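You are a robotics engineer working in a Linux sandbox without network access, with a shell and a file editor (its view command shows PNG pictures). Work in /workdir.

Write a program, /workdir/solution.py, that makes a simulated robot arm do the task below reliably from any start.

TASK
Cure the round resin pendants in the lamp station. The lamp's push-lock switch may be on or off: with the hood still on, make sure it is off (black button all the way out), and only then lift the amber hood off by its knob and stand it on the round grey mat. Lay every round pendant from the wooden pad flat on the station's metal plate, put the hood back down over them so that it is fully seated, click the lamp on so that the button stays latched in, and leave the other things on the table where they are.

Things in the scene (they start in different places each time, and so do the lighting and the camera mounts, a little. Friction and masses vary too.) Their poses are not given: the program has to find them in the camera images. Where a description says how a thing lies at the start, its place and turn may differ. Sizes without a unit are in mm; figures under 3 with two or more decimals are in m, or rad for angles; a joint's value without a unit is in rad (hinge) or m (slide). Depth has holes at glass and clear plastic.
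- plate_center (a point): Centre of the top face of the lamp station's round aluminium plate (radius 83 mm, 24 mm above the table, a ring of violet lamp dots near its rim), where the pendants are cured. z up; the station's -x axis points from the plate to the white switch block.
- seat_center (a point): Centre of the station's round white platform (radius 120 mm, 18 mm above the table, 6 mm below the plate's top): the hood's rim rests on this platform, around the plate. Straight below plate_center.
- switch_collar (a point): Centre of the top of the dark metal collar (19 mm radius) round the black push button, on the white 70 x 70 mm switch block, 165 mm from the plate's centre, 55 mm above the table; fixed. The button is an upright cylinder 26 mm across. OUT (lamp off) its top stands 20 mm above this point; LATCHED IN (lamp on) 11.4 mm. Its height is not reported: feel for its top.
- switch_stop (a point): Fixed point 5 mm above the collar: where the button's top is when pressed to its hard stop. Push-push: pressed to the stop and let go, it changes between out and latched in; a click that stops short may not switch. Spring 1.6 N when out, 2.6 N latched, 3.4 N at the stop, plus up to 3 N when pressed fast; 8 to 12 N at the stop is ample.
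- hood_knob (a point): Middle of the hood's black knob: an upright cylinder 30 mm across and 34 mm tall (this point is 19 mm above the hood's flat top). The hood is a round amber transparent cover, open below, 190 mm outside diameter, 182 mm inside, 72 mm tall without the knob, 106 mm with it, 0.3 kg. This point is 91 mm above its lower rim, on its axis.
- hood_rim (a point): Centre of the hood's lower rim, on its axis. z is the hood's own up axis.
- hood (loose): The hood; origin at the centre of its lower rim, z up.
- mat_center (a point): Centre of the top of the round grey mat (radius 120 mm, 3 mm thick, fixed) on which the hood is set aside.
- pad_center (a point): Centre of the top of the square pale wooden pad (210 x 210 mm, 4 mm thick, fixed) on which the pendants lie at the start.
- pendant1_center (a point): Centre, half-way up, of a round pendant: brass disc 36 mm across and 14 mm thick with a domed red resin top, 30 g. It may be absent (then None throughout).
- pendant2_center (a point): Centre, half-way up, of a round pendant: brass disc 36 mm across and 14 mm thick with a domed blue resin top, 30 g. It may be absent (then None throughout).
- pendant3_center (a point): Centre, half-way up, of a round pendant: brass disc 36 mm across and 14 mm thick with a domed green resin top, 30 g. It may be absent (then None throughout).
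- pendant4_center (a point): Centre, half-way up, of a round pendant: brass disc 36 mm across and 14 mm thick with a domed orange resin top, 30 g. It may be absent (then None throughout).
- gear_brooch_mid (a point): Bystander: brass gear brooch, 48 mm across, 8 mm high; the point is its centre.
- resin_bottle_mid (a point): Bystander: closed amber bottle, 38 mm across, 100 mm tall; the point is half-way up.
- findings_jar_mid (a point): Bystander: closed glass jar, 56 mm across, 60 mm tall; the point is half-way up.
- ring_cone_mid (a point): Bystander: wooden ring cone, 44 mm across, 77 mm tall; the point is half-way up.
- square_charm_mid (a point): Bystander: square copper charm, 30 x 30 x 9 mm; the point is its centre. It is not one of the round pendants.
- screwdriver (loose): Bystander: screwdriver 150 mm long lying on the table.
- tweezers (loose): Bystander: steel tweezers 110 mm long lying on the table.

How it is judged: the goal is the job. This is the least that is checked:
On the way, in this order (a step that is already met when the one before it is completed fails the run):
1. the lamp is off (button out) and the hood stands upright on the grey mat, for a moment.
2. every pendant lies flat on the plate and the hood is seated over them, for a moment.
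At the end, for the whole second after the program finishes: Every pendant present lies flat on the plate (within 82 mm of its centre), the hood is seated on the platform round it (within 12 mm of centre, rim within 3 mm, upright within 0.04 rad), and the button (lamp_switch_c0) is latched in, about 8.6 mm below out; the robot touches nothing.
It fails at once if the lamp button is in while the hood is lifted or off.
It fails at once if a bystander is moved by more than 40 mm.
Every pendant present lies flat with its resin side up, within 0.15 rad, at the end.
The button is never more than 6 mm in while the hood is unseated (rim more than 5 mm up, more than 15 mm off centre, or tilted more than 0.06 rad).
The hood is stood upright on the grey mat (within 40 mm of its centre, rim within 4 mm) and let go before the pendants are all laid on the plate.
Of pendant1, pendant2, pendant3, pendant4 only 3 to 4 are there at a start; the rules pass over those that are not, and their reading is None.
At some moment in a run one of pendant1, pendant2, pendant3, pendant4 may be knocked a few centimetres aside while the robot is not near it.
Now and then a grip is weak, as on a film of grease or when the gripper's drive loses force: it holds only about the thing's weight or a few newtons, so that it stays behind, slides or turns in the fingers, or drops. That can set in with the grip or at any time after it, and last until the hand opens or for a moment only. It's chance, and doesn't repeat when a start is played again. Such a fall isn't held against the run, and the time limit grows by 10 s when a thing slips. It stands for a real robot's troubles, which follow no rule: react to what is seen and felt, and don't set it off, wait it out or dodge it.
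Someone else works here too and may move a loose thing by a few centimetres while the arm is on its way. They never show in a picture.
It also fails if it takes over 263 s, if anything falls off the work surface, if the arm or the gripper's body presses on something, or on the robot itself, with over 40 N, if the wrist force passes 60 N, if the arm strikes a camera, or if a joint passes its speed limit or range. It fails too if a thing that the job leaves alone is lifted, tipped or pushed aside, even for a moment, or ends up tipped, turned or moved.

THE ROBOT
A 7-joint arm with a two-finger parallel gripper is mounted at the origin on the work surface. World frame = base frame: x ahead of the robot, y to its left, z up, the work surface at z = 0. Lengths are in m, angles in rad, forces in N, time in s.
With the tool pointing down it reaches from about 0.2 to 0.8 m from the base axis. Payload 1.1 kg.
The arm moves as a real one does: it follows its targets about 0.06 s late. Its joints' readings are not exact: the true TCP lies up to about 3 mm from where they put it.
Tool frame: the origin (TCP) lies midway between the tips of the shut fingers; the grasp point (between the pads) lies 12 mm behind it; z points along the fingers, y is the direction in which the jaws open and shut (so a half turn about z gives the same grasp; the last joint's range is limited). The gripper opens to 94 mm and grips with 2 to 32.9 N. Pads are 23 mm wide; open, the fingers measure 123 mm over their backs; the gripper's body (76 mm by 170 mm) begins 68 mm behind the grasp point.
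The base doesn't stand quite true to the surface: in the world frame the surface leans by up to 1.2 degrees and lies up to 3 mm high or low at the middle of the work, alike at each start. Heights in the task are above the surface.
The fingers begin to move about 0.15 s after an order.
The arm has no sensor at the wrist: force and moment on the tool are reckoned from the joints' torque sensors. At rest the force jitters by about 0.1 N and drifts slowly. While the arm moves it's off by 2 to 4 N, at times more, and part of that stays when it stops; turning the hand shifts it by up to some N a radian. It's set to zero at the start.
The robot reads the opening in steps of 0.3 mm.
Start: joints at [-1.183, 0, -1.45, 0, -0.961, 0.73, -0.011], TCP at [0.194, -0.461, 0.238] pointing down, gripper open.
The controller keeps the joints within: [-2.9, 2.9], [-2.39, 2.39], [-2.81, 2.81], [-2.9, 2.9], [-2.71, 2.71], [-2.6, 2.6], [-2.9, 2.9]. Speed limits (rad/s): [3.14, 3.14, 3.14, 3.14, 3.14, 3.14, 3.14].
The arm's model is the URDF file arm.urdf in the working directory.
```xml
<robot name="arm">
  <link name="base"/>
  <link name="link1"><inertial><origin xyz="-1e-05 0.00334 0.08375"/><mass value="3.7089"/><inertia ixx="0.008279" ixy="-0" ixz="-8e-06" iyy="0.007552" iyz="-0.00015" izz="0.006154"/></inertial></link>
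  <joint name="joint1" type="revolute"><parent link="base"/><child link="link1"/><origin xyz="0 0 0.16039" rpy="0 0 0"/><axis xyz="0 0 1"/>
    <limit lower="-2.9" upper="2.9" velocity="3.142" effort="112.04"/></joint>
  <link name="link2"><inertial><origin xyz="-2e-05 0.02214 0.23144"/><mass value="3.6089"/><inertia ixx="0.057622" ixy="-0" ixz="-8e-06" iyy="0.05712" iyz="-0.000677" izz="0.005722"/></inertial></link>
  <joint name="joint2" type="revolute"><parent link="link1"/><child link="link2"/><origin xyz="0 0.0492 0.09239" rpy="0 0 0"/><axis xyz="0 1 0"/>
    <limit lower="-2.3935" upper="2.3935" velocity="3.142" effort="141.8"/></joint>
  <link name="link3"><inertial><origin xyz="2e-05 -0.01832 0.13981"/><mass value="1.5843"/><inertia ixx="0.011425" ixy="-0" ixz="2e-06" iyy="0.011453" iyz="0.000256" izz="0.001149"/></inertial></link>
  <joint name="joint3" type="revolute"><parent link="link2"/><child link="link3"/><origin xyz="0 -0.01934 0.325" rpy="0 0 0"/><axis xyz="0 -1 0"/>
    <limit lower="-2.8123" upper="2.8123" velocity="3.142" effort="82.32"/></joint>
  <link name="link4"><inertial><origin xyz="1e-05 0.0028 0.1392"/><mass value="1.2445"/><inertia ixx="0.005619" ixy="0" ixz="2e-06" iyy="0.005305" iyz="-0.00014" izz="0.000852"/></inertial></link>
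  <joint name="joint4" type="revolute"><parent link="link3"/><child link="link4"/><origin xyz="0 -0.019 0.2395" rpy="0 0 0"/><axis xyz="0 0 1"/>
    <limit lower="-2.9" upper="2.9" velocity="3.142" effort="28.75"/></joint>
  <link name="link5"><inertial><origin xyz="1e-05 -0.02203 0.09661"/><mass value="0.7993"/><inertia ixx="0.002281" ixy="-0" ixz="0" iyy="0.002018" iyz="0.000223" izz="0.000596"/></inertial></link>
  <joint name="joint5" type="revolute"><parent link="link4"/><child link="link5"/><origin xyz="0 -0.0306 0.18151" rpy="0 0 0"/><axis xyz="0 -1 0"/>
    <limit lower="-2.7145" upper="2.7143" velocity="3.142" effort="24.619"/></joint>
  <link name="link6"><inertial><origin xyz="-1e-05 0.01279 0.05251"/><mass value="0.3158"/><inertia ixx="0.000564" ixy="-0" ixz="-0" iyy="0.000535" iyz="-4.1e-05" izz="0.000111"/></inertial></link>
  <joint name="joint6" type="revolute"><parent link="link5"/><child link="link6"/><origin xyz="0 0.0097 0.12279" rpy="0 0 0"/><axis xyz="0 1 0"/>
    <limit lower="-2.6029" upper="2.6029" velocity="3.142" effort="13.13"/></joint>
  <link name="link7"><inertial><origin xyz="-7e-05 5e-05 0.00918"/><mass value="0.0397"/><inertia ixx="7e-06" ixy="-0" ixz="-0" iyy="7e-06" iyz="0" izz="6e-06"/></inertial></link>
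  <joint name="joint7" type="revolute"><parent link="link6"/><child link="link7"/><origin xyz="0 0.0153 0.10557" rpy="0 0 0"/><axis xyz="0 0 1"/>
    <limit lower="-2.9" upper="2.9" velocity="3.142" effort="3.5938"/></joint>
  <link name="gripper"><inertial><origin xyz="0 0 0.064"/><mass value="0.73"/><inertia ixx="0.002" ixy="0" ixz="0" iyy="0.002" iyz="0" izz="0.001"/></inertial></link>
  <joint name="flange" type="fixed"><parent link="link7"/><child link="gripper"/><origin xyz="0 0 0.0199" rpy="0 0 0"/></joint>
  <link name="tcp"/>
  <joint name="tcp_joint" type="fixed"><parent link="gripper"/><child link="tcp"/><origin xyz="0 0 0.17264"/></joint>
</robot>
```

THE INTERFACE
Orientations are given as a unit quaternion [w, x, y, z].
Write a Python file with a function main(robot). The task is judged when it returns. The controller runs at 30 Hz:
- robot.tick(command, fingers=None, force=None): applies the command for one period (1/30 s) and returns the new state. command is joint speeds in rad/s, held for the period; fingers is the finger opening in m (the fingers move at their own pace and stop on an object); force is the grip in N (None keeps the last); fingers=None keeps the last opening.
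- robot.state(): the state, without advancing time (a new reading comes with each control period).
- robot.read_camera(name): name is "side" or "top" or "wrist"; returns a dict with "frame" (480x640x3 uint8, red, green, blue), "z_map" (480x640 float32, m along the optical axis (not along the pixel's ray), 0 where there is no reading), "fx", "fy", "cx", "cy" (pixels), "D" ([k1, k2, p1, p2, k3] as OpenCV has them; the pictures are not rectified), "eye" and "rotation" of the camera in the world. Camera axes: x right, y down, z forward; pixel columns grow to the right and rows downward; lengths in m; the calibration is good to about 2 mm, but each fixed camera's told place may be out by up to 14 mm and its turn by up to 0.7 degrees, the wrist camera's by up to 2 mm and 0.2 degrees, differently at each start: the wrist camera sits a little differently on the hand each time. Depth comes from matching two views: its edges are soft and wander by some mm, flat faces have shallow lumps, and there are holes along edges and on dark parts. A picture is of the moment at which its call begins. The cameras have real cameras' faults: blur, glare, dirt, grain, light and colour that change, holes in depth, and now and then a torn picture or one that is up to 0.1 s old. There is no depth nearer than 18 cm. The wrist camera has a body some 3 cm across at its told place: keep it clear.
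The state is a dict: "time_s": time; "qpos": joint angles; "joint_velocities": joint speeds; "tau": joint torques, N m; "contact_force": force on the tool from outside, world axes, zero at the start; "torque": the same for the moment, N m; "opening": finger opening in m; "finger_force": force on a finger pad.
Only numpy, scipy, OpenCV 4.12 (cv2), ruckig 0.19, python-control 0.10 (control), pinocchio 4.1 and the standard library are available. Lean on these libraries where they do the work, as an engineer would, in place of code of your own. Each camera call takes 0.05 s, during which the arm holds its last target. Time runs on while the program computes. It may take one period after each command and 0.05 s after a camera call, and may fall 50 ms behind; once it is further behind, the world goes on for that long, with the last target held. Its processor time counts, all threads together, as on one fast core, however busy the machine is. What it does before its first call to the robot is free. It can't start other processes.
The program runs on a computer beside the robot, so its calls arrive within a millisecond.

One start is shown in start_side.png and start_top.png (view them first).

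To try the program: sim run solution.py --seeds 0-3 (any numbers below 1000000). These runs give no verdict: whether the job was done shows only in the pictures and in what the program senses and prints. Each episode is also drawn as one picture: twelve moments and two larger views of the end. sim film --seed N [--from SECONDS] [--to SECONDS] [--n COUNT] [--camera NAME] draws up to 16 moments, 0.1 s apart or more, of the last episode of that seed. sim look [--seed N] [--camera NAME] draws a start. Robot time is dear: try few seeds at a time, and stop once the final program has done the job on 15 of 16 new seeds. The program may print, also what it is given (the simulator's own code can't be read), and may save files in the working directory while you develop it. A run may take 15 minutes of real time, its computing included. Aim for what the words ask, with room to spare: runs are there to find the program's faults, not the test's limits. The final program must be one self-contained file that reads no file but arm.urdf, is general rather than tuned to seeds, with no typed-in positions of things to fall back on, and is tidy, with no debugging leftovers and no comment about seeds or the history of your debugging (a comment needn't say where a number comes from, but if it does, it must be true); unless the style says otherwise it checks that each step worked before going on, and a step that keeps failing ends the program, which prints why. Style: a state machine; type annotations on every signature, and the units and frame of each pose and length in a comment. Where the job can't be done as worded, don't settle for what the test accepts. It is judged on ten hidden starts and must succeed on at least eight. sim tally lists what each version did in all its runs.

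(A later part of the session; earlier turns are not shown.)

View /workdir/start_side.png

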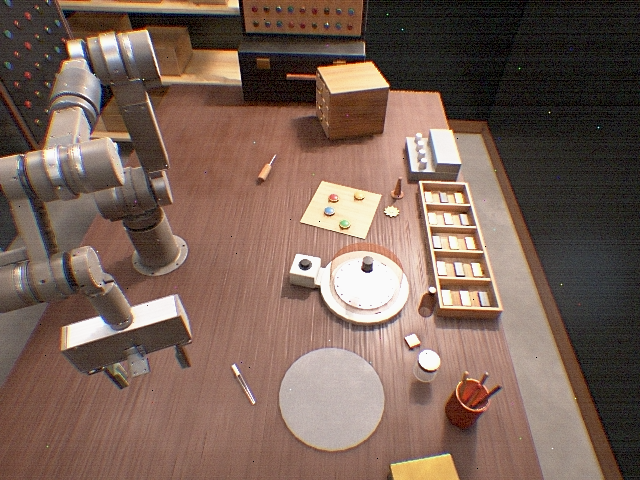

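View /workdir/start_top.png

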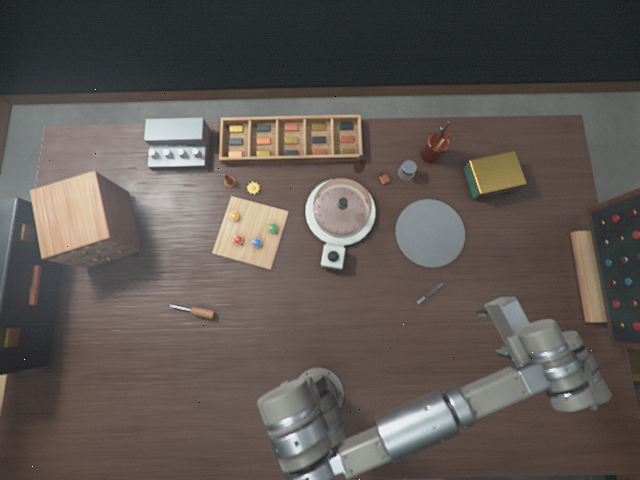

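```bash
cd /workdir; cat > solution.py <<'E'
"""Cure the round resin pendants in the lamp station.

The wrist camera's depth is gathered into a height map of the table, in which every thing is found
by its shape. A state machine does the job; it looks before each step and checks after it.

Units: m, rad, N, s. Frames:
  base   the robot's world frame.
  table  the base frame tipped and shifted so that z = 0 is the work surface. All places, heights
         and poses are in this frame unless a comment says otherwise.
  hand   origin at the TCP, z up the fingers, y along the jaws' travel, x towards the wrist camera.
A pose is [x, y, z (m), yaw, pitch, roll (rad)] of the hand frame in the table frame.
"""
from __future__ import annotations

from collections import Counter, deque
from dataclasses import dataclass
from enum import Enum, auto
from typing import Any, Callable

import cv2
import numpy as np
import pinocchio as pin
from ruckig import InputParameter, Ruckig, Trajectory
from scipy import ndimage
from scipy.optimize import least_squares
from scipy.spatial.transform import Rotation

Array = np.ndarray
cv2.setNumThreads(1)

# Sizes (m); every *_TOP is a height above the table (m).
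PLATE_RADIUS, PLATE_TOP = 0.083, 0.024
SEAT_RADIUS, SEAT_TOP = 0.120, 0.018
MAT_RADIUS, MAT_TOP = 0.120, 0.003
PAD_SIDE, PAD_TOP = 0.210, 0.004
SWITCH_DISTANCE, BLOCK_SIDE, BLOCK_TOP = 0.165, 0.070, 0.052
BUTTON_OUT_TOP, BUTTON_LATCHED_TOP, BUTTON_STOP_TOP = 0.075, 0.0664, 0.060
HOOD_RADIUS, HOOD_WALL, HOOD_HEIGHT = 0.095, 0.072, 0.106  # heights above the hood's rim
KNOB_WIDTH = 0.030
PENDANT_RADIUS, PENDANT_HEIGHT = 0.018, 0.014
UNSEEN_TOP = 0.105  # assumed where depth has a large hole: as tall as the glass bottle

# Choices about handling (m).
KNOB_GRIP_DEPTH = 0.029  # fingertips below the knob's top
PENDANT_GRIP_DEPTH = 0.011  # fingertips below the pendant's top
SLOT_RADIUS = 0.041  # pendants are laid this far from the plate's centre
LAID_RADIUS = 0.058  # a pendant further out than this is laid again, to stay clear of the hood

# The height map: cell size (m) and the x, y of each cell's centre (m, table frame).
CELL = 0.002
GRID_X, GRID_Y = np.meshgrid(np.arange(0.0, 0.9, CELL), np.arange(-0.8, 0.8, CELL), indexing="ij")
GRID_ORIGIN = np.array([GRID_X[0, 0], GRID_Y[0, 0]])


class Setback(Exception):
    """A step did not work; it may be tried again."""


# ---------------------------------------------------------------------------------------- motion

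def make_pose(xy: Array, z: float, yaw: float = 0.0) -> Array:
    """Pose with the fingers pointing straight down; xy, z in m, yaw in rad, table frame."""
    return np.array([xy[0], xy[1], z, yaw, 0.0, 0.0])


def at_height(pose: Array, z: float) -> Array:
    """The same pose at height z (m, table frame)."""
    return np.r_[pose[:2], z, pose[3:]]


def curve(start: Array, goal: Array, bend: Array, s: Array | float) -> Array:
    """Poses at fractions s of the way from start to goal, bowed by bend (x, y in m, table frame)."""
    s = np.asarray(s)[..., None]
    return start + s * (goal - start) + 4 * s * (1 - s) * np.r_[bend, np.zeros(4)]


class Arm:
    """Cartesian moves and the gripper, on top of the joint speed interface."""

    PERIOD = 1 / 30  # s
    MAX_JOINT_SPEED = 2.2  # rad/s
    TURN_SPEED = 1.4  # rad/s
    BUMP_FORCE = 16.0  # N of change within a third of a second
    TOOL_IN_HAND = np.diag([-1.0, 1.0, -1.0])  # the URDF's tool axes in the hand frame
    POSTURE_GAIN = np.array([0.0, 0.5, 0.5, 0.5, 0.5, 0.5, 0.0])

    def __init__(self, robot: Any) -> None:
        self.model = pin.buildModelFromUrdf("arm.urdf")
        self.data = self.model.createData()
        self.tcp = self.model.getFrameId("tcp")
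        self.robot = robot
        self.state: dict[str, Any] = robot.state()
        self.joints = np.array(self.state["qpos"])  # commanded, rad
        self.posture = self.joints.copy()  # rad; the spare joint keeps the arm near this
        self.table = pin.SE3.Identity()  # table frame in the base frame, m
        self.pose = self.pose_at(self.joints)  # commanded
        self.forces: deque[Array] = deque([np.zeros(3)], maxlen=10)  # latest readings, N, base frame

    def set_table(self, table: pin.SE3) -> None:
        """Adopt the table frame (given in the base frame, m)."""
        self.table = table
        self.pose = self.pose_at(self.joints)

    def pose_at(self, joints: Array) -> Array:
        """Pose of the hand at the given joint angles (rad)."""
        pin.framesForwardKinematics(self.model, self.data, joints)
        tool = self.table.actInv(self.data.oMf[self.tcp])
        return np.r_[tool.translation, pin.rpy.matrixToRpy(tool.rotation @ self.TOOL_IN_HAND)[::-1]]

    def solve(self, pose: Array) -> Array:
        """Joint angles (rad), near the commanded ones, that put the hand at pose."""
        goal = self.table * pin.SE3(pin.rpy.rpyToMatrix(*pose[:2:-1]) @ self.TOOL_IN_HAND, pose[:3])
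        joints = self.joints.copy()
        for _ in range(4):
            jacobian = pin.computeFrameJacobian(self.model, self.data, joints, self.tcp,
                                                pin.LOCAL_WORLD_ALIGNED)
            tool = pin.updateFramePlacement(self.model, self.data, self.tcp)
            error = np.r_[goal.translation - tool.translation, pin.log3(goal.rotation @ tool.rotation.T)]
            pull = self.POSTURE_GAIN * (self.posture - joints)
            joints += pull + jacobian.T @ np.linalg.solve(jacobian @ jacobian.T + 1e-7 * np.eye(6),
                                                          error - jacobian @ pull)
        if np.abs(error).max() > 0.005 or np.any(np.abs(joints) > self.model.upperPositionLimit - 0.05):
            raise Setback(f"cannot reach {pose[:3].round(3)}")
        return joints

    def tick(self, pose: Array | None = None, fingers: float | None = None, force: float | None = None) -> None:
        """One control period towards pose (None: hold); fingers in m, force in N."""
        speeds = np.zeros(7)  # rad/s
        if pose is not None:
            speeds = (self.solve(pose) - self.joints) / self.PERIOD
            speeds /= max(1.0, np.abs(speeds).max() / self.MAX_JOINT_SPEED)
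            self.joints += speeds * self.PERIOD
            self.pose = pose
        self.state = self.robot.tick(speeds, fingers=fingers, force=force)
        self.forces.append(np.array(self.state["contact_force"]))

    def wait(self, seconds: float) -> None:
        for _ in range(round(seconds / self.PERIOD)):
            self.tick()

    def move(self, goal: Array, speed: float = 0.35, bend: Array = np.zeros(2),
             stop: Callable[[], bool] | None = None) -> bool:
        """Move to the goal pose at up to speed (m/s). False if stop() ended the move early."""
        start = self.pose
        length = np.linalg.norm(goal[:3] - start[:3]) + 2 * np.linalg.norm(bend)  # m
        turn = np.linalg.norm(goal[3:] - start[3:])  # rad
        if length < 1e-4 and turn < 1e-3:
            return True
        limits = InputParameter(1)
        limits.current_position, limits.target_position = [0.0], [1.0]
        limits.max_velocity = [1 / max(length / speed, turn / self.TURN_SPEED)]
        limits.max_acceleration = [1 / max(length / 1.0, turn / 4.0)]
        limits.max_jerk = [1 / max(length / 8.0, turn / 30.0)]
        timing = Trajectory(1)
        Ruckig(1).calculate(limits, timing)
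        for time in np.arange(self.PERIOD, timing.duration + self.PERIOD, self.PERIOD):
            self.tick(curve(start, goal, bend, timing.at_time(min(time, timing.duration))[0][0]))
            if np.linalg.norm(self.forces[-1] - self.forces[0]) > self.BUMP_FORCE and self.pose[2] <= start[2] + 1e-3:
                self.yield_to_contact()
                raise Setback("the hand bumped into something")
            if stop is not None and stop():
                return False
        return True

    def yield_to_contact(self) -> None:
        """Take the target back to where the arm is, so that it does not push on."""
        self.tick(self.pose_at(np.array(self.state["qpos"])))
        self.forces = deque([self.forces[-1]], maxlen=self.forces.maxlen)

    def upward_force(self) -> float:
        """Recent mean of the upward force on the hand (N), including the reading's offset."""
        return float(np.mean(self.forces, axis=0)[2])

    def lower(self, z: float, speed: float, limit: float, unloaded: float | None = None) -> bool:
        """Go straight down to z (m) at speed (m/s). True if stopped by limit (N) over unloaded (N)."""
        unloaded = self.upward_force() if unloaded is None else unloaded
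        touched = not self.move(at_height(self.pose, z), speed, stop=lambda: self.forces[-1][2] - unloaded > limit)
        if touched:
            self.yield_to_contact()
        return touched

    @property
    def opening(self) -> float:
        """Measured finger opening (m)."""
        return float(self.state["opening"])

    def set_fingers(self, opening: float, force: float | None = None) -> None:
        """Order an opening (m) and grip force (N), and wait until the fingers have come to rest."""
        self.tick(fingers=opening, force=force)
        self.wait(0.2)
        recent: deque[float] = deque(maxlen=5)  # m
        for _ in range(60):
            self.tick()
            recent.append(self.opening)
            if len(recent) == recent.maxlen and np.ptp(recent) < 0.0005:
                break


# ------------------------------------------------------------------------------------ height maps

def cells_of(xy: Array) -> tuple[Array, Array]:
    """Map indices of places (..., 2; m, table frame), clipped to the map."""
    index = np.rint((xy - GRID_ORIGIN) / CELL).astype(int)
    return index[..., 0].clip(0, GRID_X.shape[0] - 1), index[..., 1].clip(0, GRID_X.shape[1] - 1)


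def places_of(mask: Array) -> Array:
    """Places (n, 2; m, table frame) of the cells of a mask."""
    return GRID_ORIGIN + CELL * np.argwhere(mask)


def disc(centre: Array, radius: float) -> Array:
    """Mask of the cells within radius (m) of centre (m, table frame)."""
    return (GRID_X[:, :1] - centre[0]) ** 2 + (GRID_Y[:1] - centre[1]) ** 2 <= radius ** 2


def polygon(corners: Array) -> Array:
    """Mask of a convex polygon (corners n, 2; m, table frame)."""
    pixels = np.rint((corners - GRID_ORIGIN)[:, ::-1] / CELL).astype(np.int32)
    return cv2.fillConvexPoly(np.zeros(GRID_X.shape, np.uint8), pixels, 1) > 0


def morph(grid: Array, operation: int, radius: float) -> Array:
    """OpenCV morphology on a mask or height map, with a round brush of the given radius (m)."""
    size = 2 * round(radius / CELL) + 1
    brush = cv2.getStructuringElement(cv2.MORPH_ELLIPSE, (size, size))
    return cv2.morphologyEx(grid.astype(np.float32), operation, brush).astype(grid.dtype)


def outlines(mask: Array) -> list[Array]:
    """Convex outline (n, 2; m, table frame) of each blob of a mask."""
    contours, _ = cv2.findContours(mask.astype(np.uint8), cv2.RETR_EXTERNAL, cv2.CHAIN_APPROX_SIMPLE)
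    return [(GRID_ORIGIN + CELL * cv2.convexHull(c)[:, 0, ::-1]).astype(np.float32) for c in contours if len(c) > 2]


def centroid(outline: Array) -> Array:
    """Centre of area (m, table frame) of an outline."""
    moments = cv2.moments(outline * 1000)
    return np.array([moments["m10"], moments["m01"]]) / moments["m00"] / 1000


def fit_plane(points: Array, tolerance: float = 0.001) -> Array:
    """(a, b, c) of the plane z = a x + b y + c on which most points (n, 3; m) lie within tolerance (m)."""
    if len(points) < 200:
        raise Setback("too little of the table is in view")
    rng = np.random.default_rng(0)
    points = points[rng.integers(len(points), size=3000)].astype(float)
    design, z = np.c_[points[:, :2], np.ones(len(points))], points[:, 2]
    triples = rng.integers(len(points), size=(200, 3))
    planes = (np.linalg.pinv(design[triples]) @ z[triples, None])[..., 0]
    plane = planes[(np.abs(planes @ design.T - z) < tolerance).sum(axis=1).argmax()]
    for _ in range(3):
        on_plane = np.abs(design @ plane - z) < tolerance
        plane = np.linalg.lstsq(design[on_plane], z[on_plane], rcond=None)[0]
    return plane


def read_points(robot: Any) -> Array:
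    """What the resting wrist camera sees (n, 3; m, base frame), from the median of three pictures."""
    shots = [robot.read_camera("wrist") for _ in range(3)]
    low, middle, high = np.sort([shot["z_map"] for shot in shots], axis=0)
    depth = cv2.medianBlur(np.where(low > 0, middle, np.where(middle > 0, (middle + high) / 2, high)), 3)
    shot = shots[-1]
    rows, columns = np.nonzero(cv2.erode((depth > 0).astype(np.uint8), np.ones((3, 3), np.uint8)))
    if len(rows) == 0:
        raise Setback("the wrist camera gives no depth")
    matrix = np.array([[shot["fx"], 0, shot["cx"]], [0, shot["fy"], shot["cy"]], [0, 0, 1]])
    rays = cv2.undistortPoints(np.c_[columns, rows].astype(np.float32)[:, None], matrix, np.asarray(shot["D"]))[:, 0]
    points = np.c_[rays, np.ones(len(rays))] * depth[rows, columns, None]
    return Rotation.from_quat(shot["rotation"], scalar_first=True).apply(points) + shot["eye"]


def rasterise(points: Array) -> Array:
    """Map of the mean height (m) of points (n, 3; m, table frame); NaN where there are none."""
    cell = np.ravel_multi_index(cells_of(points[:, :2]), GRID_X.shape)
    count = np.bincount(cell, minlength=GRID_X.size)
    total = np.bincount(cell, points[:, 2], minlength=GRID_X.size)
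    return np.where(count > 0, total / count.clip(1), np.nan).reshape(GRID_X.shape).astype(np.float32)


def level(heights: Array, floor: Array | float) -> tuple[Array, Array]:
    """Take out of a view the slight lean and offset that the arm's and camera's errors give it.

    Returns the heights above the surface (m) and the plane (a, b, c) that was subtracted.
    """
    excess = heights - floor
    near = np.abs(excess) < 0.012
    plane = fit_plane(np.c_[places_of(near), excess[near]])
    return (heights - (plane[0] * GRID_X + plane[1] * GRID_Y + plane[2])).astype(np.float32), plane


@dataclass
class View:
    heights: Array  # map, m above the surface; NaN where nothing was seen
    plane: Array  # (a, b, c): the arm meets the surface at z = a x + b y + c (m, table frame)

    def surface(self, xy: Array) -> float:
        """The z (m, table frame) at which the arm meets the surface at xy (m)."""
        return float(self.plane @ [xy[0], xy[1], 1.0])


# --------------------------------------------------------------------------------- finding things

@dataclass
class Fixtures:
    """The things that are fixed to the table; m, table frame."""
    station: Array  # x, y of the plate's centre
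    switch: Array  # x, y of the button
    mat: Array  # x, y of the centre
    pad: Array  # x, y of the four corners

    def floor(self) -> Array:
        """Map of the height (m) of the table and the fixtures, the button left out."""
        along = (self.switch - self.station) / np.linalg.norm(self.switch - self.station)
        axes = np.array([along, [-along[1], along[0]]])
        square = np.array([[-1, -1], [-1, 1], [1, 1], [1, -1]]) * BLOCK_SIDE / 2  # m, about the button
        floor = np.zeros(GRID_X.shape, np.float32)
        floor[polygon(self.pad)] = PAD_TOP
        floor[disc(self.mat, MAT_RADIUS)] = MAT_TOP
        floor[polygon(self.switch + (square * [1, 0.8] - [0.02, 0]) @ axes)] = SEAT_TOP  # the neck
        floor[disc(self.station, SEAT_RADIUS)] = SEAT_TOP
        floor[disc(self.station, PLATE_RADIUS)] = PLATE_TOP
        floor[polygon(self.switch + square @ axes)] = BLOCK_TOP
        return floor


@dataclass
class Pendant:
    xy: Array  # m, table frame
    top: float  # m above the surface, at the centre
    tilt: float  # rad from level
    domed: bool  # the resin side is up


@dataclass
class Knob:
    xy: Array  # centre of the top; m, table frame
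    top: float  # m above the surface
    slope: Array  # dz/dx, dz/dy of the top


def best_match(mask: Array, inner: float, outer: float, allowed: Array | bool = True) -> tuple[Array, float]:
    """Centre (m, table frame) of the ring (radii in m) that the mask fills best, and the share filled."""
    reach = round(outer / CELL)
    radius = np.hypot(*np.ogrid[-reach:reach + 1, -reach:reach + 1]) * CELL
    ring = ((radius >= inner) & (radius <= outer)).astype(np.float32)
    share = cv2.filter2D(mask.astype(np.float32), -1, ring / ring.sum(), borderType=cv2.BORDER_CONSTANT) * allowed
    return places_of(share >= share.max() - 0.01).mean(axis=0), float(share.max())


def fit_rim(heights: Array, guess: Array, radius: float, below: float, above: float) -> Array:
    """Centre (m, table frame) of a round step of known radius (m) between two heights (m), near guess."""
    middle = (below + above) / 2
    upper, lower = heights > middle, heights <= middle
    edge = (upper & ndimage.binary_dilation(lower)) | (lower & ndimage.binary_dilation(upper))
    points = places_of(edge & disc(guess, radius + 0.008) & ~disc(guess, radius - 0.008))
    if len(points) < 2 * np.pi * radius / CELL / 2:
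        raise Setback("too little of the station's rim is in view")
    return least_squares(lambda centre: np.linalg.norm(points - centre, axis=1) - radius, guess,
                         loss="cauchy", f_scale=0.002).x


def find_fixtures(heights: Array) -> Fixtures:
    """Find the station, its switch, the mat and the pad in a map of the whole table (m)."""
    station, share = best_match(np.abs(heights - SEAT_TOP) < 0.003, HOOD_RADIUS + 0.004, SEAT_RADIUS - 0.002)
    if share < 0.35:
        raise Setback("the lamp station was not found")
    orbit = disc(station, SWITCH_DISTANCE + 0.012) & ~disc(station, SWITCH_DISTANCE - 0.012)
    switch, share = best_match(np.abs(heights - BLOCK_TOP) < 0.004, 0.020, BLOCK_SIDE / 2, orbit)
    if share < 0.4:
        raise Setback("the switch block was not found")

    seen = np.isfinite(heights)
    smooth = cv2.blur(np.nan_to_num(heights), (3, 3)) / cv2.blur(seen.astype(np.float32), (3, 3)).clip(0.01)
    thin = (smooth > MAT_TOP / 2) & (smooth < PAD_TOP + 0.002) & ~disc(station, SEAT_RADIUS + 0.004)
    thin = morph(morph(morph(thin, cv2.MORPH_OPEN, 0.002), cv2.MORPH_CLOSE, 0.004), cv2.MORPH_OPEN, 0.008)
    mat = pad = None
    for outline in outlines(thin):
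        box = cv2.minAreaRect(outline)
        sides, fill = np.array(box[1]), cv2.contourArea(outline) / max(np.prod(box[1]), 1e-9)
        if fill > 0.88 and np.abs(sides - PAD_SIDE).max() < 0.025:
            pad = cv2.boxPoints((box[0], (PAD_SIDE, PAD_SIDE), box[2]))
        elif fill <= 0.88 and np.abs(sides - 2 * MAT_RADIUS).max() < 0.025:
            mat = centroid(outline)
    if mat is None or pad is None:
        raise Setback(f"the {'mat' if mat is None else 'pad'} was not found")
    return Fixtures(station, switch, mat, pad)


def find_button(heights: Array, near: Array) -> tuple[Array, float]:
    """Centre (m, table frame) and height (m) of the button's top, measured against its block."""
    around = disc(near, 0.055)
    blocks = outlines(morph(around & (heights > BLOCK_TOP - 0.006), cv2.MORPH_OPEN, 0.002))
    block = max(blocks, key=cv2.contourArea, default=None)
    if block is None or cv2.contourArea(block) < 0.8 * BLOCK_SIDE ** 2:
        raise Setback("the switch block is not in view")
    centre = np.array(cv2.minAreaRect(block)[0])
    top = heights[disc(centre, 0.009) & (heights > BUTTON_STOP_TOP - 0.002)]
    if len(top) < 6:
        raise Setback("the button's top gives no depth")
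    block_top = np.nanmedian(heights[disc(centre, 0.031) & ~disc(centre, 0.023)])
    return centre, float(np.median(top) - block_top + BLOCK_TOP)


def find_knob(heights: Array, near: Array) -> Knob | None:
    """The knob nearest to near (m, table frame): a small high disc amid the hole that the hood makes."""
    high = morph(np.abs(heights - HOOD_HEIGHT - 0.02) < 0.035, cv2.MORPH_CLOSE, 0.004)
    knobs = []
    for outline in outlines(high):
        if not 0.4 < cv2.contourArea(outline) / (np.pi * KNOB_WIDTH ** 2 / 4) < 1.8:
            continue
        centre = centroid(outline)
        core = disc(centre, 0.010) & np.isfinite(heights)
        if core.sum() < 12 or np.isnan(heights[disc(centre, 0.065) & ~disc(centre, 0.03)]).mean() < 0.8:
            continue
        design = np.c_[places_of(core) - centre, np.ones(core.sum())]
        plane = least_squares(lambda p: design @ p - heights[core], [0, 0, np.median(heights[core])],
                              loss="cauchy", f_scale=0.0005).x
        knobs.append(Knob(centre, float(plane[2]), plane[:2]))
    return min(knobs, key=lambda knob: np.linalg.norm(knob.xy - near), default=None)


def find_pendants(heights: Array, floor: Array, region: Array) -> list[Pendant]:
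    """The discs of a pendant's size that lie on the floor within a region (maps of m; a mask)."""
    excess = heights - floor
    raised = morph(excess > 0.006, cv2.MORPH_CLOSE, 0.002)
    inside = cv2.distanceTransform(raised.astype(np.uint8), cv2.DIST_L2, cv2.DIST_MASK_PRECISE) * CELL  # m
    peaks = region & (inside > 0.012) & (inside < 0.024) & (inside == morph(inside, cv2.MORPH_DILATE, 0.012))
    pendants: list[Pendant] = []
    for centre in sorted(places_of(peaks), key=lambda xy: -inside[cells_of(xy)]):
        for _ in range(3):
            centre = places_of(raised & disc(centre, PENDANT_RADIUS + 0.001)).mean(axis=0)
        core = disc(centre, 0.013) & (excess > 0.006)
        if core.sum() < 40 or any(np.linalg.norm(centre - p.xy) < 0.028 for p in pendants):
            continue
        offsets = places_of(core) - centre
        design = np.c_[offsets, (offsets ** 2).sum(axis=1), np.ones(len(offsets))]
        slope_x, slope_y, curvature, top = np.linalg.lstsq(design, heights[core], rcond=None)[0]
        if 0.011 < top - floor[cells_of(centre)] < 0.028 and curvature > -40:
            pendants.append(Pendant(centre, float(top), float(np.arctan(np.hypot(slope_x, slope_y))), curvature < -5))
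    return pendants


# -------------------------------------------------------------------------------------- clearance

def slab(x: tuple[float, float], y: tuple[float, float], z: float, step: float) -> Array:
    """Points (n, 3; m, hand frame), about step (m) apart, on a level rectangle at height z."""
    xs, ys = (np.linspace(low, high, int((high - low) / step) + 2) for low, high in (x, y))
    return np.array([(px, py, z) for px in xs for py in ys])


def hand_underside(opening: float) -> Array:
    """Points (n, 3; m, hand frame) under the fingers at an opening (m), the body and the camera."""
    finger = slab((-0.0115, 0.0115), (opening / 2, opening / 2 + 0.0145), 0.0, 0.004)
    return np.vstack([finger, finger * [1, -1, 1], slab((-0.038, 0.038), (-0.085, 0.085), 0.072, 0.008),
                      slab((0.038, 0.095), (-0.03, 0.03), 0.072, 0.008)])


def load_underside(radius: float, drop: float) -> Array:
    """Points (n, 3; m, hand frame) under a round load of a radius (m) hanging drop (m) below the TCP."""
    points = slab((-radius, radius), (-radius, radius), -drop, 0.008)
    distance = np.linalg.norm(points[:, :2], axis=1, keepdims=True)
    points[:, :2] *= radius / distance.clip(radius)
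    return points


def swept(poses: Array, underside: Array) -> tuple[Array, Array]:
    """Map indices (poses, points) under an underside (m, hand frame) at upright poses (n, 6)."""
    xy = (underside[:, 0] + 1j * underside[:, 1]) * np.exp(1j * poses[:, 3:4]) + poses[:, :1] + 1j * poses[:, 1:2]
    return cells_of(np.stack([xy.real, xy.imag], axis=-1))


def lowest_clear(obstacles: Array, poses: Array, underside: Array) -> Array:
    """For each pose, the lowest TCP height (m) at which the underside clears the obstacle map (m)."""
    return (obstacles[swept(poses, underside)] - underside[:, 2]).max(axis=1)


# ---------------------------------------------------------------------------------------- the job

class State(Enum):
    SURVEY = auto()
    LAMP_OFF = auto()
    HOOD_OFF = auto()
    COUNT = auto()
    INSPECT = auto()
    SEARCH = auto()
    LOAD = auto()
    HOOD_ON = auto()
    CHECK_SEAT = auto()
    LAMP_ON = auto()
    FINAL_CHECK = auto()
    DONE = auto()


class Job:
    """The state machine: each step does one thing and returns the state that follows."""

    MAX_SETBACKS = 5  # in a row, in one state
    MAX_VISITS = {State.INSPECT: 24, State.LOAD: 16, State.HOOD_OFF: 14, State.SEARCH: 4}  # others: 8
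    CAMERA_IN_HAND = np.array([0.074, 0.008, 0.152])  # m, hand frame
    VIEW_LEAN = 0.11  # rad from straight down to the middle of the view that the hand leaves free

    def __init__(self, robot: Any) -> None:
        self.robot = robot
        self.arm = Arm(robot)
        self.fixtures: Fixtures
        self.floor: Array  # map, m above the surface
        self.heights = np.full(GRID_X.shape, np.nan, np.float32)  # all that was seen, m above the surface
        self.hood_xy = np.zeros(2)  # where the hood was last, m, table frame
        self.hood_top = 0.0  # the knob's top there, m above the surface
        self.plate_z = PLATE_TOP  # where the arm meets the plate, m, table frame
        self.pendant_count = 0
        self.last_release = np.zeros(2)  # where a pendant last left the hand, m, table frame

    def run(self) -> None:
        steps: dict[State, Callable[[], State]] = {
            State.SURVEY: self.survey, State.LAMP_OFF: self.lamp_off, State.HOOD_OFF: self.hood_off,
            State.COUNT: self.count, State.INSPECT: self.inspect, State.SEARCH: self.search,
            State.LOAD: self.load, State.HOOD_ON: self.hood_on, State.CHECK_SEAT: self.check_seat,
            State.LAMP_ON: self.lamp_on, State.FINAL_CHECK: self.final_check}
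        after_setback = {State.LOAD: State.INSPECT, State.HOOD_ON: State.HOOD_OFF}
        state = State.SURVEY
        visits: Counter[State] = Counter()
        setbacks: Counter[State] = Counter()
        while state is not State.DONE:
            visits[state] += 1
            if visits[state] > self.MAX_VISITS.get(state, 8):
                self.say(f"GAVE UP: {state.name} was tried {visits[state] - 1} times and its result does not hold")
                return
            try:
                following = steps[state]()
                setbacks[state] = 0
            except Setback as setback:
                setbacks[state] += 1
                self.say(f"{state.name}: {setback}")
                self.withdraw()
                if setbacks[state] >= self.MAX_SETBACKS:
                    self.say(f"GAVE UP: {state.name} keeps failing: {setback}")
                    return
                following = after_setback.get(state, state)
            state = following
        self.say(f"DONE: {self.pendant_count} pendants on the plate, hood seated, lamp on")

    def say(self, text: str) -> None:
        print(f"[{self.arm.state['time_s']:5.1f} s] {text}")

    # ---- steps

    def survey(self) -> State:
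        """Map the table and find the fixtures."""
        clouds = self.sweep()
        a, b, c = fit_plane(np.vstack([cloud[::50] for cloud in clouds]), 0.002)
        lean = Rotation.align_vectors([[-a, -b, 1.0]], [[0.0, 0.0, 1.0]])[0]
        self.arm.set_table(pin.SE3(lean.as_matrix(), np.array([0.0, 0.0, c])))
        for cloud in clouds:
            self.absorb(cloud, 0.0)
        self.fixtures = find_fixtures(self.heights)
        self.floor = self.fixtures.floor()
        self.hood_xy, self.hood_top = self.fixtures.station, SEAT_TOP + HOOD_HEIGHT
        self.say(f"station {self.fixtures.station.round(3)}, switch {self.fixtures.switch.round(3)}, "
                 f"mat {self.fixtures.mat.round(3)}, pad {self.fixtures.pad.mean(axis=0).round(3)}")
        return State.LAMP_OFF

    def lamp_off(self) -> State:
        return State.HOOD_OFF if self.switch_towards(on=False) else State.LAMP_OFF

    def hood_off(self) -> State:
        """Stand the hood on the mat, unless it is seen to stand there."""
        knob, view = self.look_at_hood()
        if self.hood_stands(knob, self.fixtures.mat, MAT_TOP, 0.022):
            return State.INSPECT if self.pendant_count else State.COUNT
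        self.move_hood(knob, view, self.fixtures.mat, MAT_TOP)
        return State.HOOD_OFF

    def count(self) -> State:
        """Count the pendants in one view of the whole pad."""
        centre = self.fixtures.pad.mean(axis=0)
        view = self.look(centre, 0.52)
        found = len(find_pendants(view.heights, self.floor, disc(centre, PAD_SIDE)))
        if found not in (3, 4):
            raise Setback(f"{found} pendants seen on the pad, not 3 or 4")
        self.pendant_count = found
        self.say(f"{found} pendants")
        return State.INSPECT

    def inspect(self) -> State:
        """Look at the plate and decide what is left to do."""
        view = self.look(self.fixtures.station, 0.40)
        self.fixtures.station = fit_rim(view.heights, self.fixtures.station, PLATE_RADIUS, SEAT_TOP, PLATE_TOP)
        self.floor = self.fixtures.floor()
        self.plate_z = PLATE_TOP + view.surface(self.fixtures.station)
        laid, strays = self.pendants()
        self.say(f"{len(laid)} laid, {len(strays)} to go")
        if strays:
            return State.LOAD
        if len(laid) < self.pendant_count:
            return State.SEARCH
        if not all(pendant.domed for pendant in laid):
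            raise Setback("a pendant lies resin side down")
        return State.HOOD_ON

    def search(self) -> State:
        """Look for a missing pendant: where one last left the hand, on the pad, then everywhere."""
        for place in (self.last_release, self.fixtures.pad.mean(axis=0)):
            self.look(place, 0.50)
            if self.pendants()[1]:
                return State.LOAD
        for cloud in self.sweep():
            self.absorb(cloud, self.floor)
        return State.INSPECT

    def load(self) -> State:
        """Take one pendant to the plate."""
        strays = self.pendants()[1]
        target = min(strays, key=lambda pendant: np.linalg.norm(pendant.xy - self.fixtures.station))
        view = self.look(target.xy, 0.32)
        strays = [p for p in self.pendants()[1] if np.isfinite(view.heights[disc(p.xy, 0.024)]).mean() > 0.8]
        if not strays:
            self.say("the pendant is no longer there")
            return State.LOAD if self.pendants()[1] else State.SEARCH
        pendant, grasp, opening = self.plan_pick(sorted(strays, key=lambda p: np.linalg.norm(p.xy - target.xy)))
        hang = grasp[2] - (pendant.top - PENDANT_HEIGHT)  # m from the TCP down to the pendant's base
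        self.last_release = pendant.xy
        self.take(at_height(grasp, grasp[2] + view.surface(pendant.xy)), opening, 0.030, 2 * PENDANT_RADIUS, 20.0)
        self.forget(pendant.xy, PENDANT_RADIUS + 0.005)
        try:
            goal = self.plan_lay(hang)
            self.carry(goal, load_underside(PENDANT_RADIUS, hang), 0.012, 0.20)
            self.arm.move(at_height(self.arm.pose, goal[2] + 0.008), 0.10)
            self.arm.lower(goal[2], 0.02, 5.0)
            self.arm.set_fingers(2 * PENDANT_RADIUS + 0.010)
        finally:
            self.last_release = self.arm.pose[:2]
        self.arm.move(at_height(self.arm.pose, goal[2] + 0.035), 0.20)
        return State.INSPECT

    def hood_on(self) -> State:
        knob, view = self.look_at_hood()
        self.move_hood(knob, view, self.fixtures.station, SEAT_TOP)
        return State.CHECK_SEAT

    def check_seat(self) -> State:
        """A hood that is not seated rests on something: it comes off again and the plate is inspected."""
        seated = self.hood_stands(self.look_at_hood()[0], self.fixtures.station, SEAT_TOP, 0.009)
        return State.LAMP_ON if seated else State.HOOD_OFF

    def lamp_on(self) -> State:
        return State.FINAL_CHECK if self.switch_towards(on=True) else State.LAMP_ON

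    def final_check(self) -> State:
        seated = self.hood_stands(self.look_at_hood()[0], self.fixtures.station, SEAT_TOP, 0.011)
        return State.DONE if seated else State.LAMP_OFF

    # ---- looking

    def sweep(self) -> list[Array]:
        """Point clouds (m, base frame) from an arc of views over the table in front of the robot."""
        radius, height = 0.52, 0.37  # m, of the TCP's arc
        self.arm.move(at_height(self.arm.pose, max(self.arm.pose[2], 0.28)))
        clouds = []
        for azimuth in np.linspace(-0.95, 0.95, 6):
            self.arm.move(make_pose(radius * np.array([np.cos(azimuth), np.sin(azimuth)]), height,
                                    azimuth - np.pi / 2), 0.45)
            self.arm.wait(0.25)
            clouds.append(read_points(self.robot))
        return clouds

    def absorb(self, cloud: Array, floor: Array | float) -> View:
        """Enter a point cloud (m, base frame) into the map, levelled against the floor (m)."""
        table = self.arm.table
        view = View(*level(rasterise((cloud - table.translation) @ table.rotation), floor))
        self.heights = np.where(np.isnan(view.heights), self.heights, view.heights)
        return view

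    def look(self, xy: Array, camera_z: float) -> View:
        """View xy (m, table frame) from above, with the camera at height camera_z (m)."""
        camera = np.array([xy[0] + self.VIEW_LEAN * camera_z, xy[1], camera_z])
        tcp = camera - self.CAMERA_IN_HAND
        self.travel(make_pose(tcp[:2], tcp[2]))
        self.arm.wait(0.3)
        return self.absorb(read_points(self.robot), self.floor)

    def look_at_hood(self) -> tuple[Knob, View]:
        """Find the hood near where it was last, and measure it from straight above its knob."""
        for camera_z in (0.37, 0.50, 0.37):
            expected = self.hood_xy
            view = self.look(expected - [0.02, 0.0], camera_z)
            knob = find_knob(view.heights, expected)
            if knob is not None:
                self.forget(expected, 0.03)
                self.hood_xy, self.hood_top = knob.xy, knob.top
                if camera_z < 0.4 and np.linalg.norm(knob.xy - expected) < 0.025:
                    return knob, view
        raise Setback("the hood's knob was not found")

    def hood_stands(self, knob: Knob, centre: Array, support: float, tolerance: float) -> bool:
        """Whether the hood stands on a support (height, m) within tolerance (m) of centre (m, table frame)."""
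        offset, gap = knob.xy - centre, knob.top - HOOD_HEIGHT - support  # m
        self.say(f"hood {(offset * 1000).round(1)} mm off centre, {gap * 1000:.1f} mm up, slope {knob.slope.round(3)}")
        return bool(np.linalg.norm(offset) < tolerance and abs(gap) < 0.002)

    def pendants(self) -> tuple[list[Pendant], list[Pendant]]:
        """The pendants in the map: those that lie well on the plate, and the rest."""
        station, pad = self.fixtures.station, self.fixtures.pad.mean(axis=0)
        region = (disc(station, 0.22) | disc(pad, 0.25) | disc((station + pad) / 2, 0.25))
        laid, strays = [], []
        for pendant in find_pendants(self.heights, self.floor, region & ~disc(self.hood_xy, HOOD_RADIUS)):
            lies_well = (np.linalg.norm(pendant.xy - station) < LAID_RADIUS and pendant.tilt < 0.12
                         and abs(pendant.top - PLATE_TOP - PENDANT_HEIGHT) < 0.002)
            (laid if lies_well else strays).append(pendant)
        return laid, strays

    def forget(self, xy: Array, radius: float) -> None:
        """Clear the map within radius (m) of xy (m, table frame)."""
        self.heights = np.where(disc(xy, radius), self.floor, self.heights)

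    # ---- planning

    def obstacles(self, margin: float, without: Array | bool = False, hood: bool = True) -> Array:
        """Map of the heights (m) to stay above, widened by margin (m), the cells of a mask left out."""
        unseen = morph(np.isnan(self.heights) & (self.floor == 0), cv2.MORPH_OPEN, 0.012)
        heights = np.where(self.heights > self.floor + 0.003, self.heights, self.floor)
        heights[unseen] = UNSEEN_TOP
        if hood:
            heights[disc(self.hood_xy, HOOD_RADIUS)] = self.hood_top - HOOD_HEIGHT + HOOD_WALL
            heights[disc(self.hood_xy, KNOB_WIDTH / 2)] = self.hood_top
        return morph(np.where(without, self.floor, heights), cv2.MORPH_DILATE, margin)

    def clear_yaw(self, obstacles: Array, xy: Array, z: float, opening: float, liked: float) -> Array | None:
        """The pose at xy, z (m) with the yaw nearest to liked (rad) at which the hand is clear, if any."""
        yaws = liked + np.radians(sorted(range(-180, 181, 6), key=abs))
        poses = np.array([make_pose(xy, z, yaw) for yaw in yaws if abs(yaw - np.arctan2(xy[1], xy[0])) < 2.0])
        clear = lowest_clear(obstacles, poses, hand_underside(opening)) < z - 0.001
        return poses[clear][0] if clear.any() else None

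    def plan_pick(self, pendants: list[Pendant]) -> tuple[Pendant, Array, float]:
        """The first pendant that the fingers can get around, the grasp pose and the opening (m)."""
        for margin, opening, rise in ((0.010, 0.058, 0.0), (0.006, 0.050, 0.0), (0.004, 0.046, 0.003),
                                      (0.002, 0.044, 0.005)):  # m
            for pendant in pendants:
                obstacles = self.obstacles(margin, without=disc(pendant.xy, PENDANT_RADIUS + 0.005))
                pose = self.clear_yaw(obstacles, pendant.xy, pendant.top - PENDANT_GRIP_DEPTH + rise, opening, 0.0)
                if pose is not None:
                    return pendant, pose, opening
        raise Setback("there is no room for the fingers around a pendant")

    def plan_lay(self, hang: float) -> Array:
        """Pose at which to lay down a pendant whose base hangs hang (m) below the TCP."""
        station = self.fixtures.station
        away = station - self.fixtures.pad.mean(axis=0)
        angles = np.arctan2(away[1], away[0]) + np.radians([0, 90, -90, 180, *range(0, 360, 15)])
        slots = [*(station + SLOT_RADIUS * np.c_[np.cos(angles), np.sin(angles)]), station]
        for margin in (0.010, 0.006, 0.002):  # m
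            obstacles = self.obstacles(margin)
            for slot in slots:
                if obstacles[disc(slot, PENDANT_RADIUS)].max() < PLATE_TOP + 0.004:
                    pose = self.clear_yaw(obstacles, slot, PLATE_TOP + max(hang, 0.003), 0.046, self.arm.pose[3])
                    if pose is not None:
                        return at_height(pose, self.plate_z + hang)
        raise Setback("there is no room on the plate")

    # ---- handling

    def travel(self, goal: Array) -> None:
        """Take the empty hand to the goal pose, over everything in the map."""
        start = self.arm.pose
        path = curve(start, goal, np.zeros(2), np.linspace(0, 1, 40))
        floor = lowest_clear(self.obstacles(0.010), path, hand_underside(self.arm.opening)) + 0.010  # m
        if np.all(path[:, 2] >= floor):
            self.arm.move(goal)
            return
        for waypoint in (at_height(start, max(start[2], floor.max())), at_height(goal, max(goal[2], floor.max()))):
            self.arm.move(waypoint)
        self.arm.move(goal, 0.15)

    def take(self, grasp: Array, opening: float, approach: float, width: float, force: float) -> None:
        """Come down from approach (m) above the grasp pose and grip a thing of a width (m) with force (N)."""
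        self.arm.tick(fingers=opening, force=force)
        self.travel(at_height(grasp, grasp[2] + approach))
        self.arm.set_fingers(opening)
        if self.arm.lower(grasp[2], 0.04, 6.0):
            if self.arm.pose[2] > grasp[2] + 0.005:
                raise Setback("the fingers landed on something")
            self.arm.move(at_height(self.arm.pose, self.arm.pose[2] + 0.001))
        self.arm.set_fingers(0.0, force)
        if abs(self.arm.opening - width) > 0.003:
            raise Setback(f"the fingers closed to {self.arm.opening * 1000:.1f} mm, not {width * 1000:.0f} mm")

    def carry(self, goal: Array, load: Array, clearance: float, speed: float, hood: bool = True) -> None:
        """Carry the load (underside, m, hand frame) to above the goal pose at speed (m/s).

        The way is the lowest that clears everything by clearance (m), so that a drop is a short one,
        and it keeps off other things where it can.
        """
        start, held = self.arm.pose, self.arm.opening
        underside = np.vstack([hand_underside(held), load])
        obstacles = self.obstacles(0.012, hood=hood)
        things = obstacles > morph(self.floor.clip(max=PLATE_TOP), cv2.MORPH_DILATE, 0.018) + 0.004
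        heading = np.arctan2(*(goal - start)[1::-1])
        ways = []
        for bow in np.linspace(-0.08, 0.08, 17):  # m
            bend = bow * np.array([-np.sin(heading), np.cos(heading)])
            path = curve(start, goal, bend, np.linspace(0, 1, 40))
            z = max(lowest_clear(obstacles, path, underside).max(), start[2], goal[2]) + clearance
            ways.append((z + 0.1 * abs(bow) + 0.5 * things[swept(path, load)].mean(), z, bend))
        _, z, bend = min(ways, key=lambda way: way[0])

        def lost() -> bool:
            return self.arm.opening < held - 0.005

        if (not self.arm.move(at_height(start, z), 0.10, stop=lost)
                or not self.arm.move(at_height(goal, z), speed, bend, lost)):
            raise Setback("the load slipped out of the fingers")

    def move_hood(self, knob: Knob, view: View, centre: Array, support: float) -> None:
        """Take the hood by its knob and stand it at centre (m, table frame) on a support (height, m)."""
        slope = knob.slope if np.linalg.norm(knob.slope) > 0.07 else np.zeros(2)
        xy = knob.xy + slope * KNOB_GRIP_DEPTH
        grasp = self.clear_yaw(self.obstacles(0.010), xy, knob.top - KNOB_GRIP_DEPTH, 0.064, 0.0)
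        if grasp is None:
            raise Setback("there is no room for the hand at the knob")
        ahead, sideways, _ = pin.rpy.rpyToMatrix(0.0, 0.0, -grasp[3]) @ np.r_[slope, 0.0]
        grasp += [0.0, 0.0, view.surface(xy), 0.0, -ahead, sideways]
        self.take(grasp, 0.064, KNOB_GRIP_DEPTH + 0.014, KNOB_WIDTH, 30.0)
        self.forget(knob.xy, 0.03)
        hang = HOOD_HEIGHT - (knob.top + view.surface(xy) - self.arm.pose[2])  # m from the TCP down to the rim
        goal = make_pose(centre, support + hang + view.surface(xy), grasp[3])
        try:
            # The clearance lets the knob slide most of its length in the fingers without the rim catching.
            self.carry(goal, load_underside(HOOD_RADIUS, hang), 0.025, 0.16, hood=False)
            self.arm.wait(0.3)
            hanging = self.arm.upward_force()
            if not self.arm.lower(goal[2] + 0.009, 0.04, 7.0, hanging):
                self.arm.lower(goal[2] - 0.005, 0.012, 6.0, hanging)
            self.arm.set_fingers(0.064)
        finally:
            self.hood_xy, self.hood_top = self.arm.pose[:2], support + HOOD_HEIGHT
        self.arm.move(at_height(self.arm.pose, self.arm.pose[2] + KNOB_GRIP_DEPTH + 0.02), 0.20)

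    def switch_towards(self, on: bool) -> bool:
        """True if the lamp is seen to be as wanted; otherwise click the button once."""
        view = self.look(self.fixtures.switch - [0.02, 0.0], 0.31)
        xy, top = find_button(view.heights, self.fixtures.switch)
        self.say(f"button top at {top * 1000:.1f} mm")
        if abs(top - (BUTTON_LATCHED_TOP if on else BUTTON_OUT_TOP)) < 0.003:
            return True
        along = self.fixtures.station - xy
        pose = self.clear_yaw(self.obstacles(0.010, without=disc(xy, 0.03)), xy, BUTTON_STOP_TOP, 0.0,
                              np.arctan2(along[1], along[0]))
        if pose is None:
            raise Setback("there is no room for the hand at the button")
        stop_z = BUTTON_STOP_TOP + view.surface(xy)  # m
        above = at_height(pose, stop_z + 0.028)
        self.arm.tick(fingers=0.0, force=20.0)
        self.travel(above)
        self.arm.set_fingers(0.0)
        free = self.arm.upward_force()
        if not self.arm.lower(stop_z + 0.004, 0.025, 10.0, free):
            self.arm.lower(stop_z - 0.006, 0.005, 9.0, free)
        self.arm.wait(0.2)
        self.arm.move(above, 0.05)
        return False

    def withdraw(self) -> None:
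        """After a setback: let go and lift the hand clear."""
        self.arm.wait(0.3)
        if self.arm.opening > 0.005:
            self.arm.set_fingers(min(self.arm.opening + 0.012, 0.09))
        if self.arm.pose[2] < 0.2:
            self.arm.move(at_height(self.arm.pose, self.arm.pose[2] + 0.05), 0.15)


def main(robot: Any) -> None:
    Job(robot).run()
E
cat > dev/rec.py <<'E'

# ---- development recorder
_main = main
def main(robot):
    import pickle, traceback
    log=[]; shots=[]
    class R:
        def state(s): return robot.state()
        def tick(s,*a,**k):
            st=robot.tick(*a,**k)
            if job: 
                A=job[0].arm
                log.append(np.r_[st['time_s'],A.pose,A.pose_at(np.array(st['qpos']))[:3],st['contact_force'],st['opening'],st['finger_force'],st['qpos']])
            return st
        def read_camera(s,n):
            c=robot.read_camera(n); d=dict(c); d['t']=log[-1][0]
            if shots and shots[-1]['t']==d['t']: d['frame']=None
            shots.append(d); return c
    job=[]
    j=Job(R()); job.append(j)
    try: j.run()
    except Exception: print(traceback.format_exc())
    name='dev/r_%d.pkl'%(abs(shots[0]['eye'][0]*1e7)%100000)
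    pickle.dump(dict(log=np.array(log),shots=shots,table=j.arm.table.homogeneous,heights=j.heights,fix=vars(j.fixtures) if hasattr(j,'fixtures') else None),open(name,'wb')); print(name)
E
cat > dev/go.sh <<'E'
#!/bin/bash
cd /workdir; cat solution.py dev/rec.py > dev/recorded.py; sim run dev/recorded.py --seeds $1
E
chmod +x dev/go.sh; pyflakes solution.py; df -h /workdir | tail -1
cd dev; cat > t0.py <<'E'
import sys,os,time; os.chdir('/workdir'); sys.path.insert(0,'.')
import solution as S, numpy as np, pickle
class R:
    def __init__(s): s.q=np.array([-1.183,0,-1.45,0,-0.961,0.73,-0.011]); s.t=0; s.mx=0
    def state(s): return dict(qpos=s.q.copy(),time_s=s.t,contact_force=np.zeros(3),opening=.09)
    def tick(s,v,**k): s.q+=v/30; s.t+=1/30; s.mx=max(s.mx,abs(v).max()); return s.state()
r=R(); a=S.Arm(r); print(a.pose)
for az in np.linspace(-.95,.95,6):
    a.move(S.make_pose(.52*np.array([np.cos(az),np.sin(az)]),.37,az-np.pi/2),.45); print(r.t,r.q.round(2),r.mx)
for p in [(.6,0,.25),(.5,.45,.37),(.55,.45,.37),(.3,.0,.01),(.3,-.3,.01),(.6,-.45,0.01)]:
    a.move(S.make_pose(p[:2],p[2])); print(r.t,r.q.round(2),r.mx,abs(a.pose_at(r.q)-a.pose).max())
o=pickle.load(open('dev/p1_252790.pkl','rb'))
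class C:
    def __init__(s,c): s.c=c
    def read_camera(s,n): return s.c
t=time.process_time(); P=S.read_points(C(o['wrist'][2])); print(time.process_time()-t)
H,pl=S.level(S.rasterise(P),0.); print(time.process_time()-t,pl)
print(S.find_pendants(H,np.full(H.shape,.004,'f4'),np.ones(H.shape,bool)),time.process_time()-t)
H,pl=S.level(S.rasterise(S.read_points(C(o['wrist'][3]))),0.); print(S.find_button(H,np.array([.417,0])))
o=pickle.load(open('dev/p1_263543.pkl','rb'))
H,pl=S.level(S.rasterise(S.read_points(C(o['wrist'][1]))),0.); print(S.find_knob(H,np.array([.417,0])))
E
python3 t0.py
```

```text
/dev/vda        252G  1.9G   80G   3% /
[ 1.93965963e-01 -4.60936855e-01  2.38951504e-01 -1.17200000e+00
 -5.92617735e-04 -6.51905878e-06]
1.466666666666668 [-0.96  0.08 -1.1   0.   -0.97  0.99  1.56] 1.635699423730922
2.500000000000001 [-0.58  0.08 -1.1   0.   -0.97  0.99  1.56] 1.635699423730922
3.5333333333333306 [-0.2   0.08 -1.1   0.   -0.97  0.99  1.56] 1.635699423730922
4.56666666666666 [ 0.18  0.08 -1.1   0.   -0.97  0.99  1.56] 1.635699423730922
5.59999999999999 [ 0.56  0.08 -1.1   0.   -0.97  0.99  1.56] 1.635699423730922
6.6333333333333195 [ 0.94  0.08 -1.1   0.   -0.97  0.99  1.56] 1.635699423730922
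8.633333333333313 [-0.01  0.28 -1.14  0.   -0.85  0.87 -0.01] 1.635699423730922 1.0607113598570805e-07
10.499999999999973 [ 0.72  0.55 -0.61  0.   -0.68  1.3   0.72] 1.635699423730922 2.994740347372904e-07
11.099999999999971 [ 0.68  0.69 -0.44  0.   -0.55  1.46  0.68] 1.635699423730922 5.14857563693738e-07
13.399999999999963 [-0.02 -0.43 -2.3  -0.   -1.    0.28 -0.02] 1.635699423730922 1.9861576000534953e-07
14.733333333333292 [-0.8  -0.03 -1.98  0.   -0.83  0.36 -0.8 ] 1.635699423730922 6.01686245271793e-08
16.16666666666663 [-0.65  0.86 -0.88  0.   -0.59  0.81 -0.65] 1.635699423730922 2.41141720147553e-07
0.32664873000000005
0.4209287930000003 [-0.01291101 -0.00916386  0.00651032]
[Pendant(xy=array([0.48652381, 0.40602381]), top=0.01807165143686155, tilt=0.02853654597214019, domed=np.True_), Pendant(xy=array([0.45634454, 0.32765546]), top=0.018315678496397505, tilt=0.014191667595165684, domed=np.True_), Pendant(xy=array([0.42071311, 0.41668033]), top=0.018267643682118265, tilt=0.04182599055176994, domed=np.True_), Pendant(xy=array([0.32394872, 0.33036752]), top=0.026500091448604095, tilt=0.06004605490064788, domed=np.True_), Pendant(xy=array([0.51232287, 0.14592825]), top=0.01821629107541508, tilt=0.009210658204723953, domed=np.False_), Pendant(xy=array([0.48449315, 0.11822831]), top=0.018014931313552567, tilt=0.05156438911822065, domed=np.False_), Pendant(xy=array([0.47068519, 0.08960185]), top=0.018313739912141015, tilt=0.04381464050522228, domed=np.True_)] 0.9660962630000003
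(array([0.41697425, 0.00206699]), 0.07500950992107391)
Knob(xy=array([0.54889398, 0.06789494]), top=0.12370238864969593, slope=array([ 0.0145386 , -0.00982521]))
```

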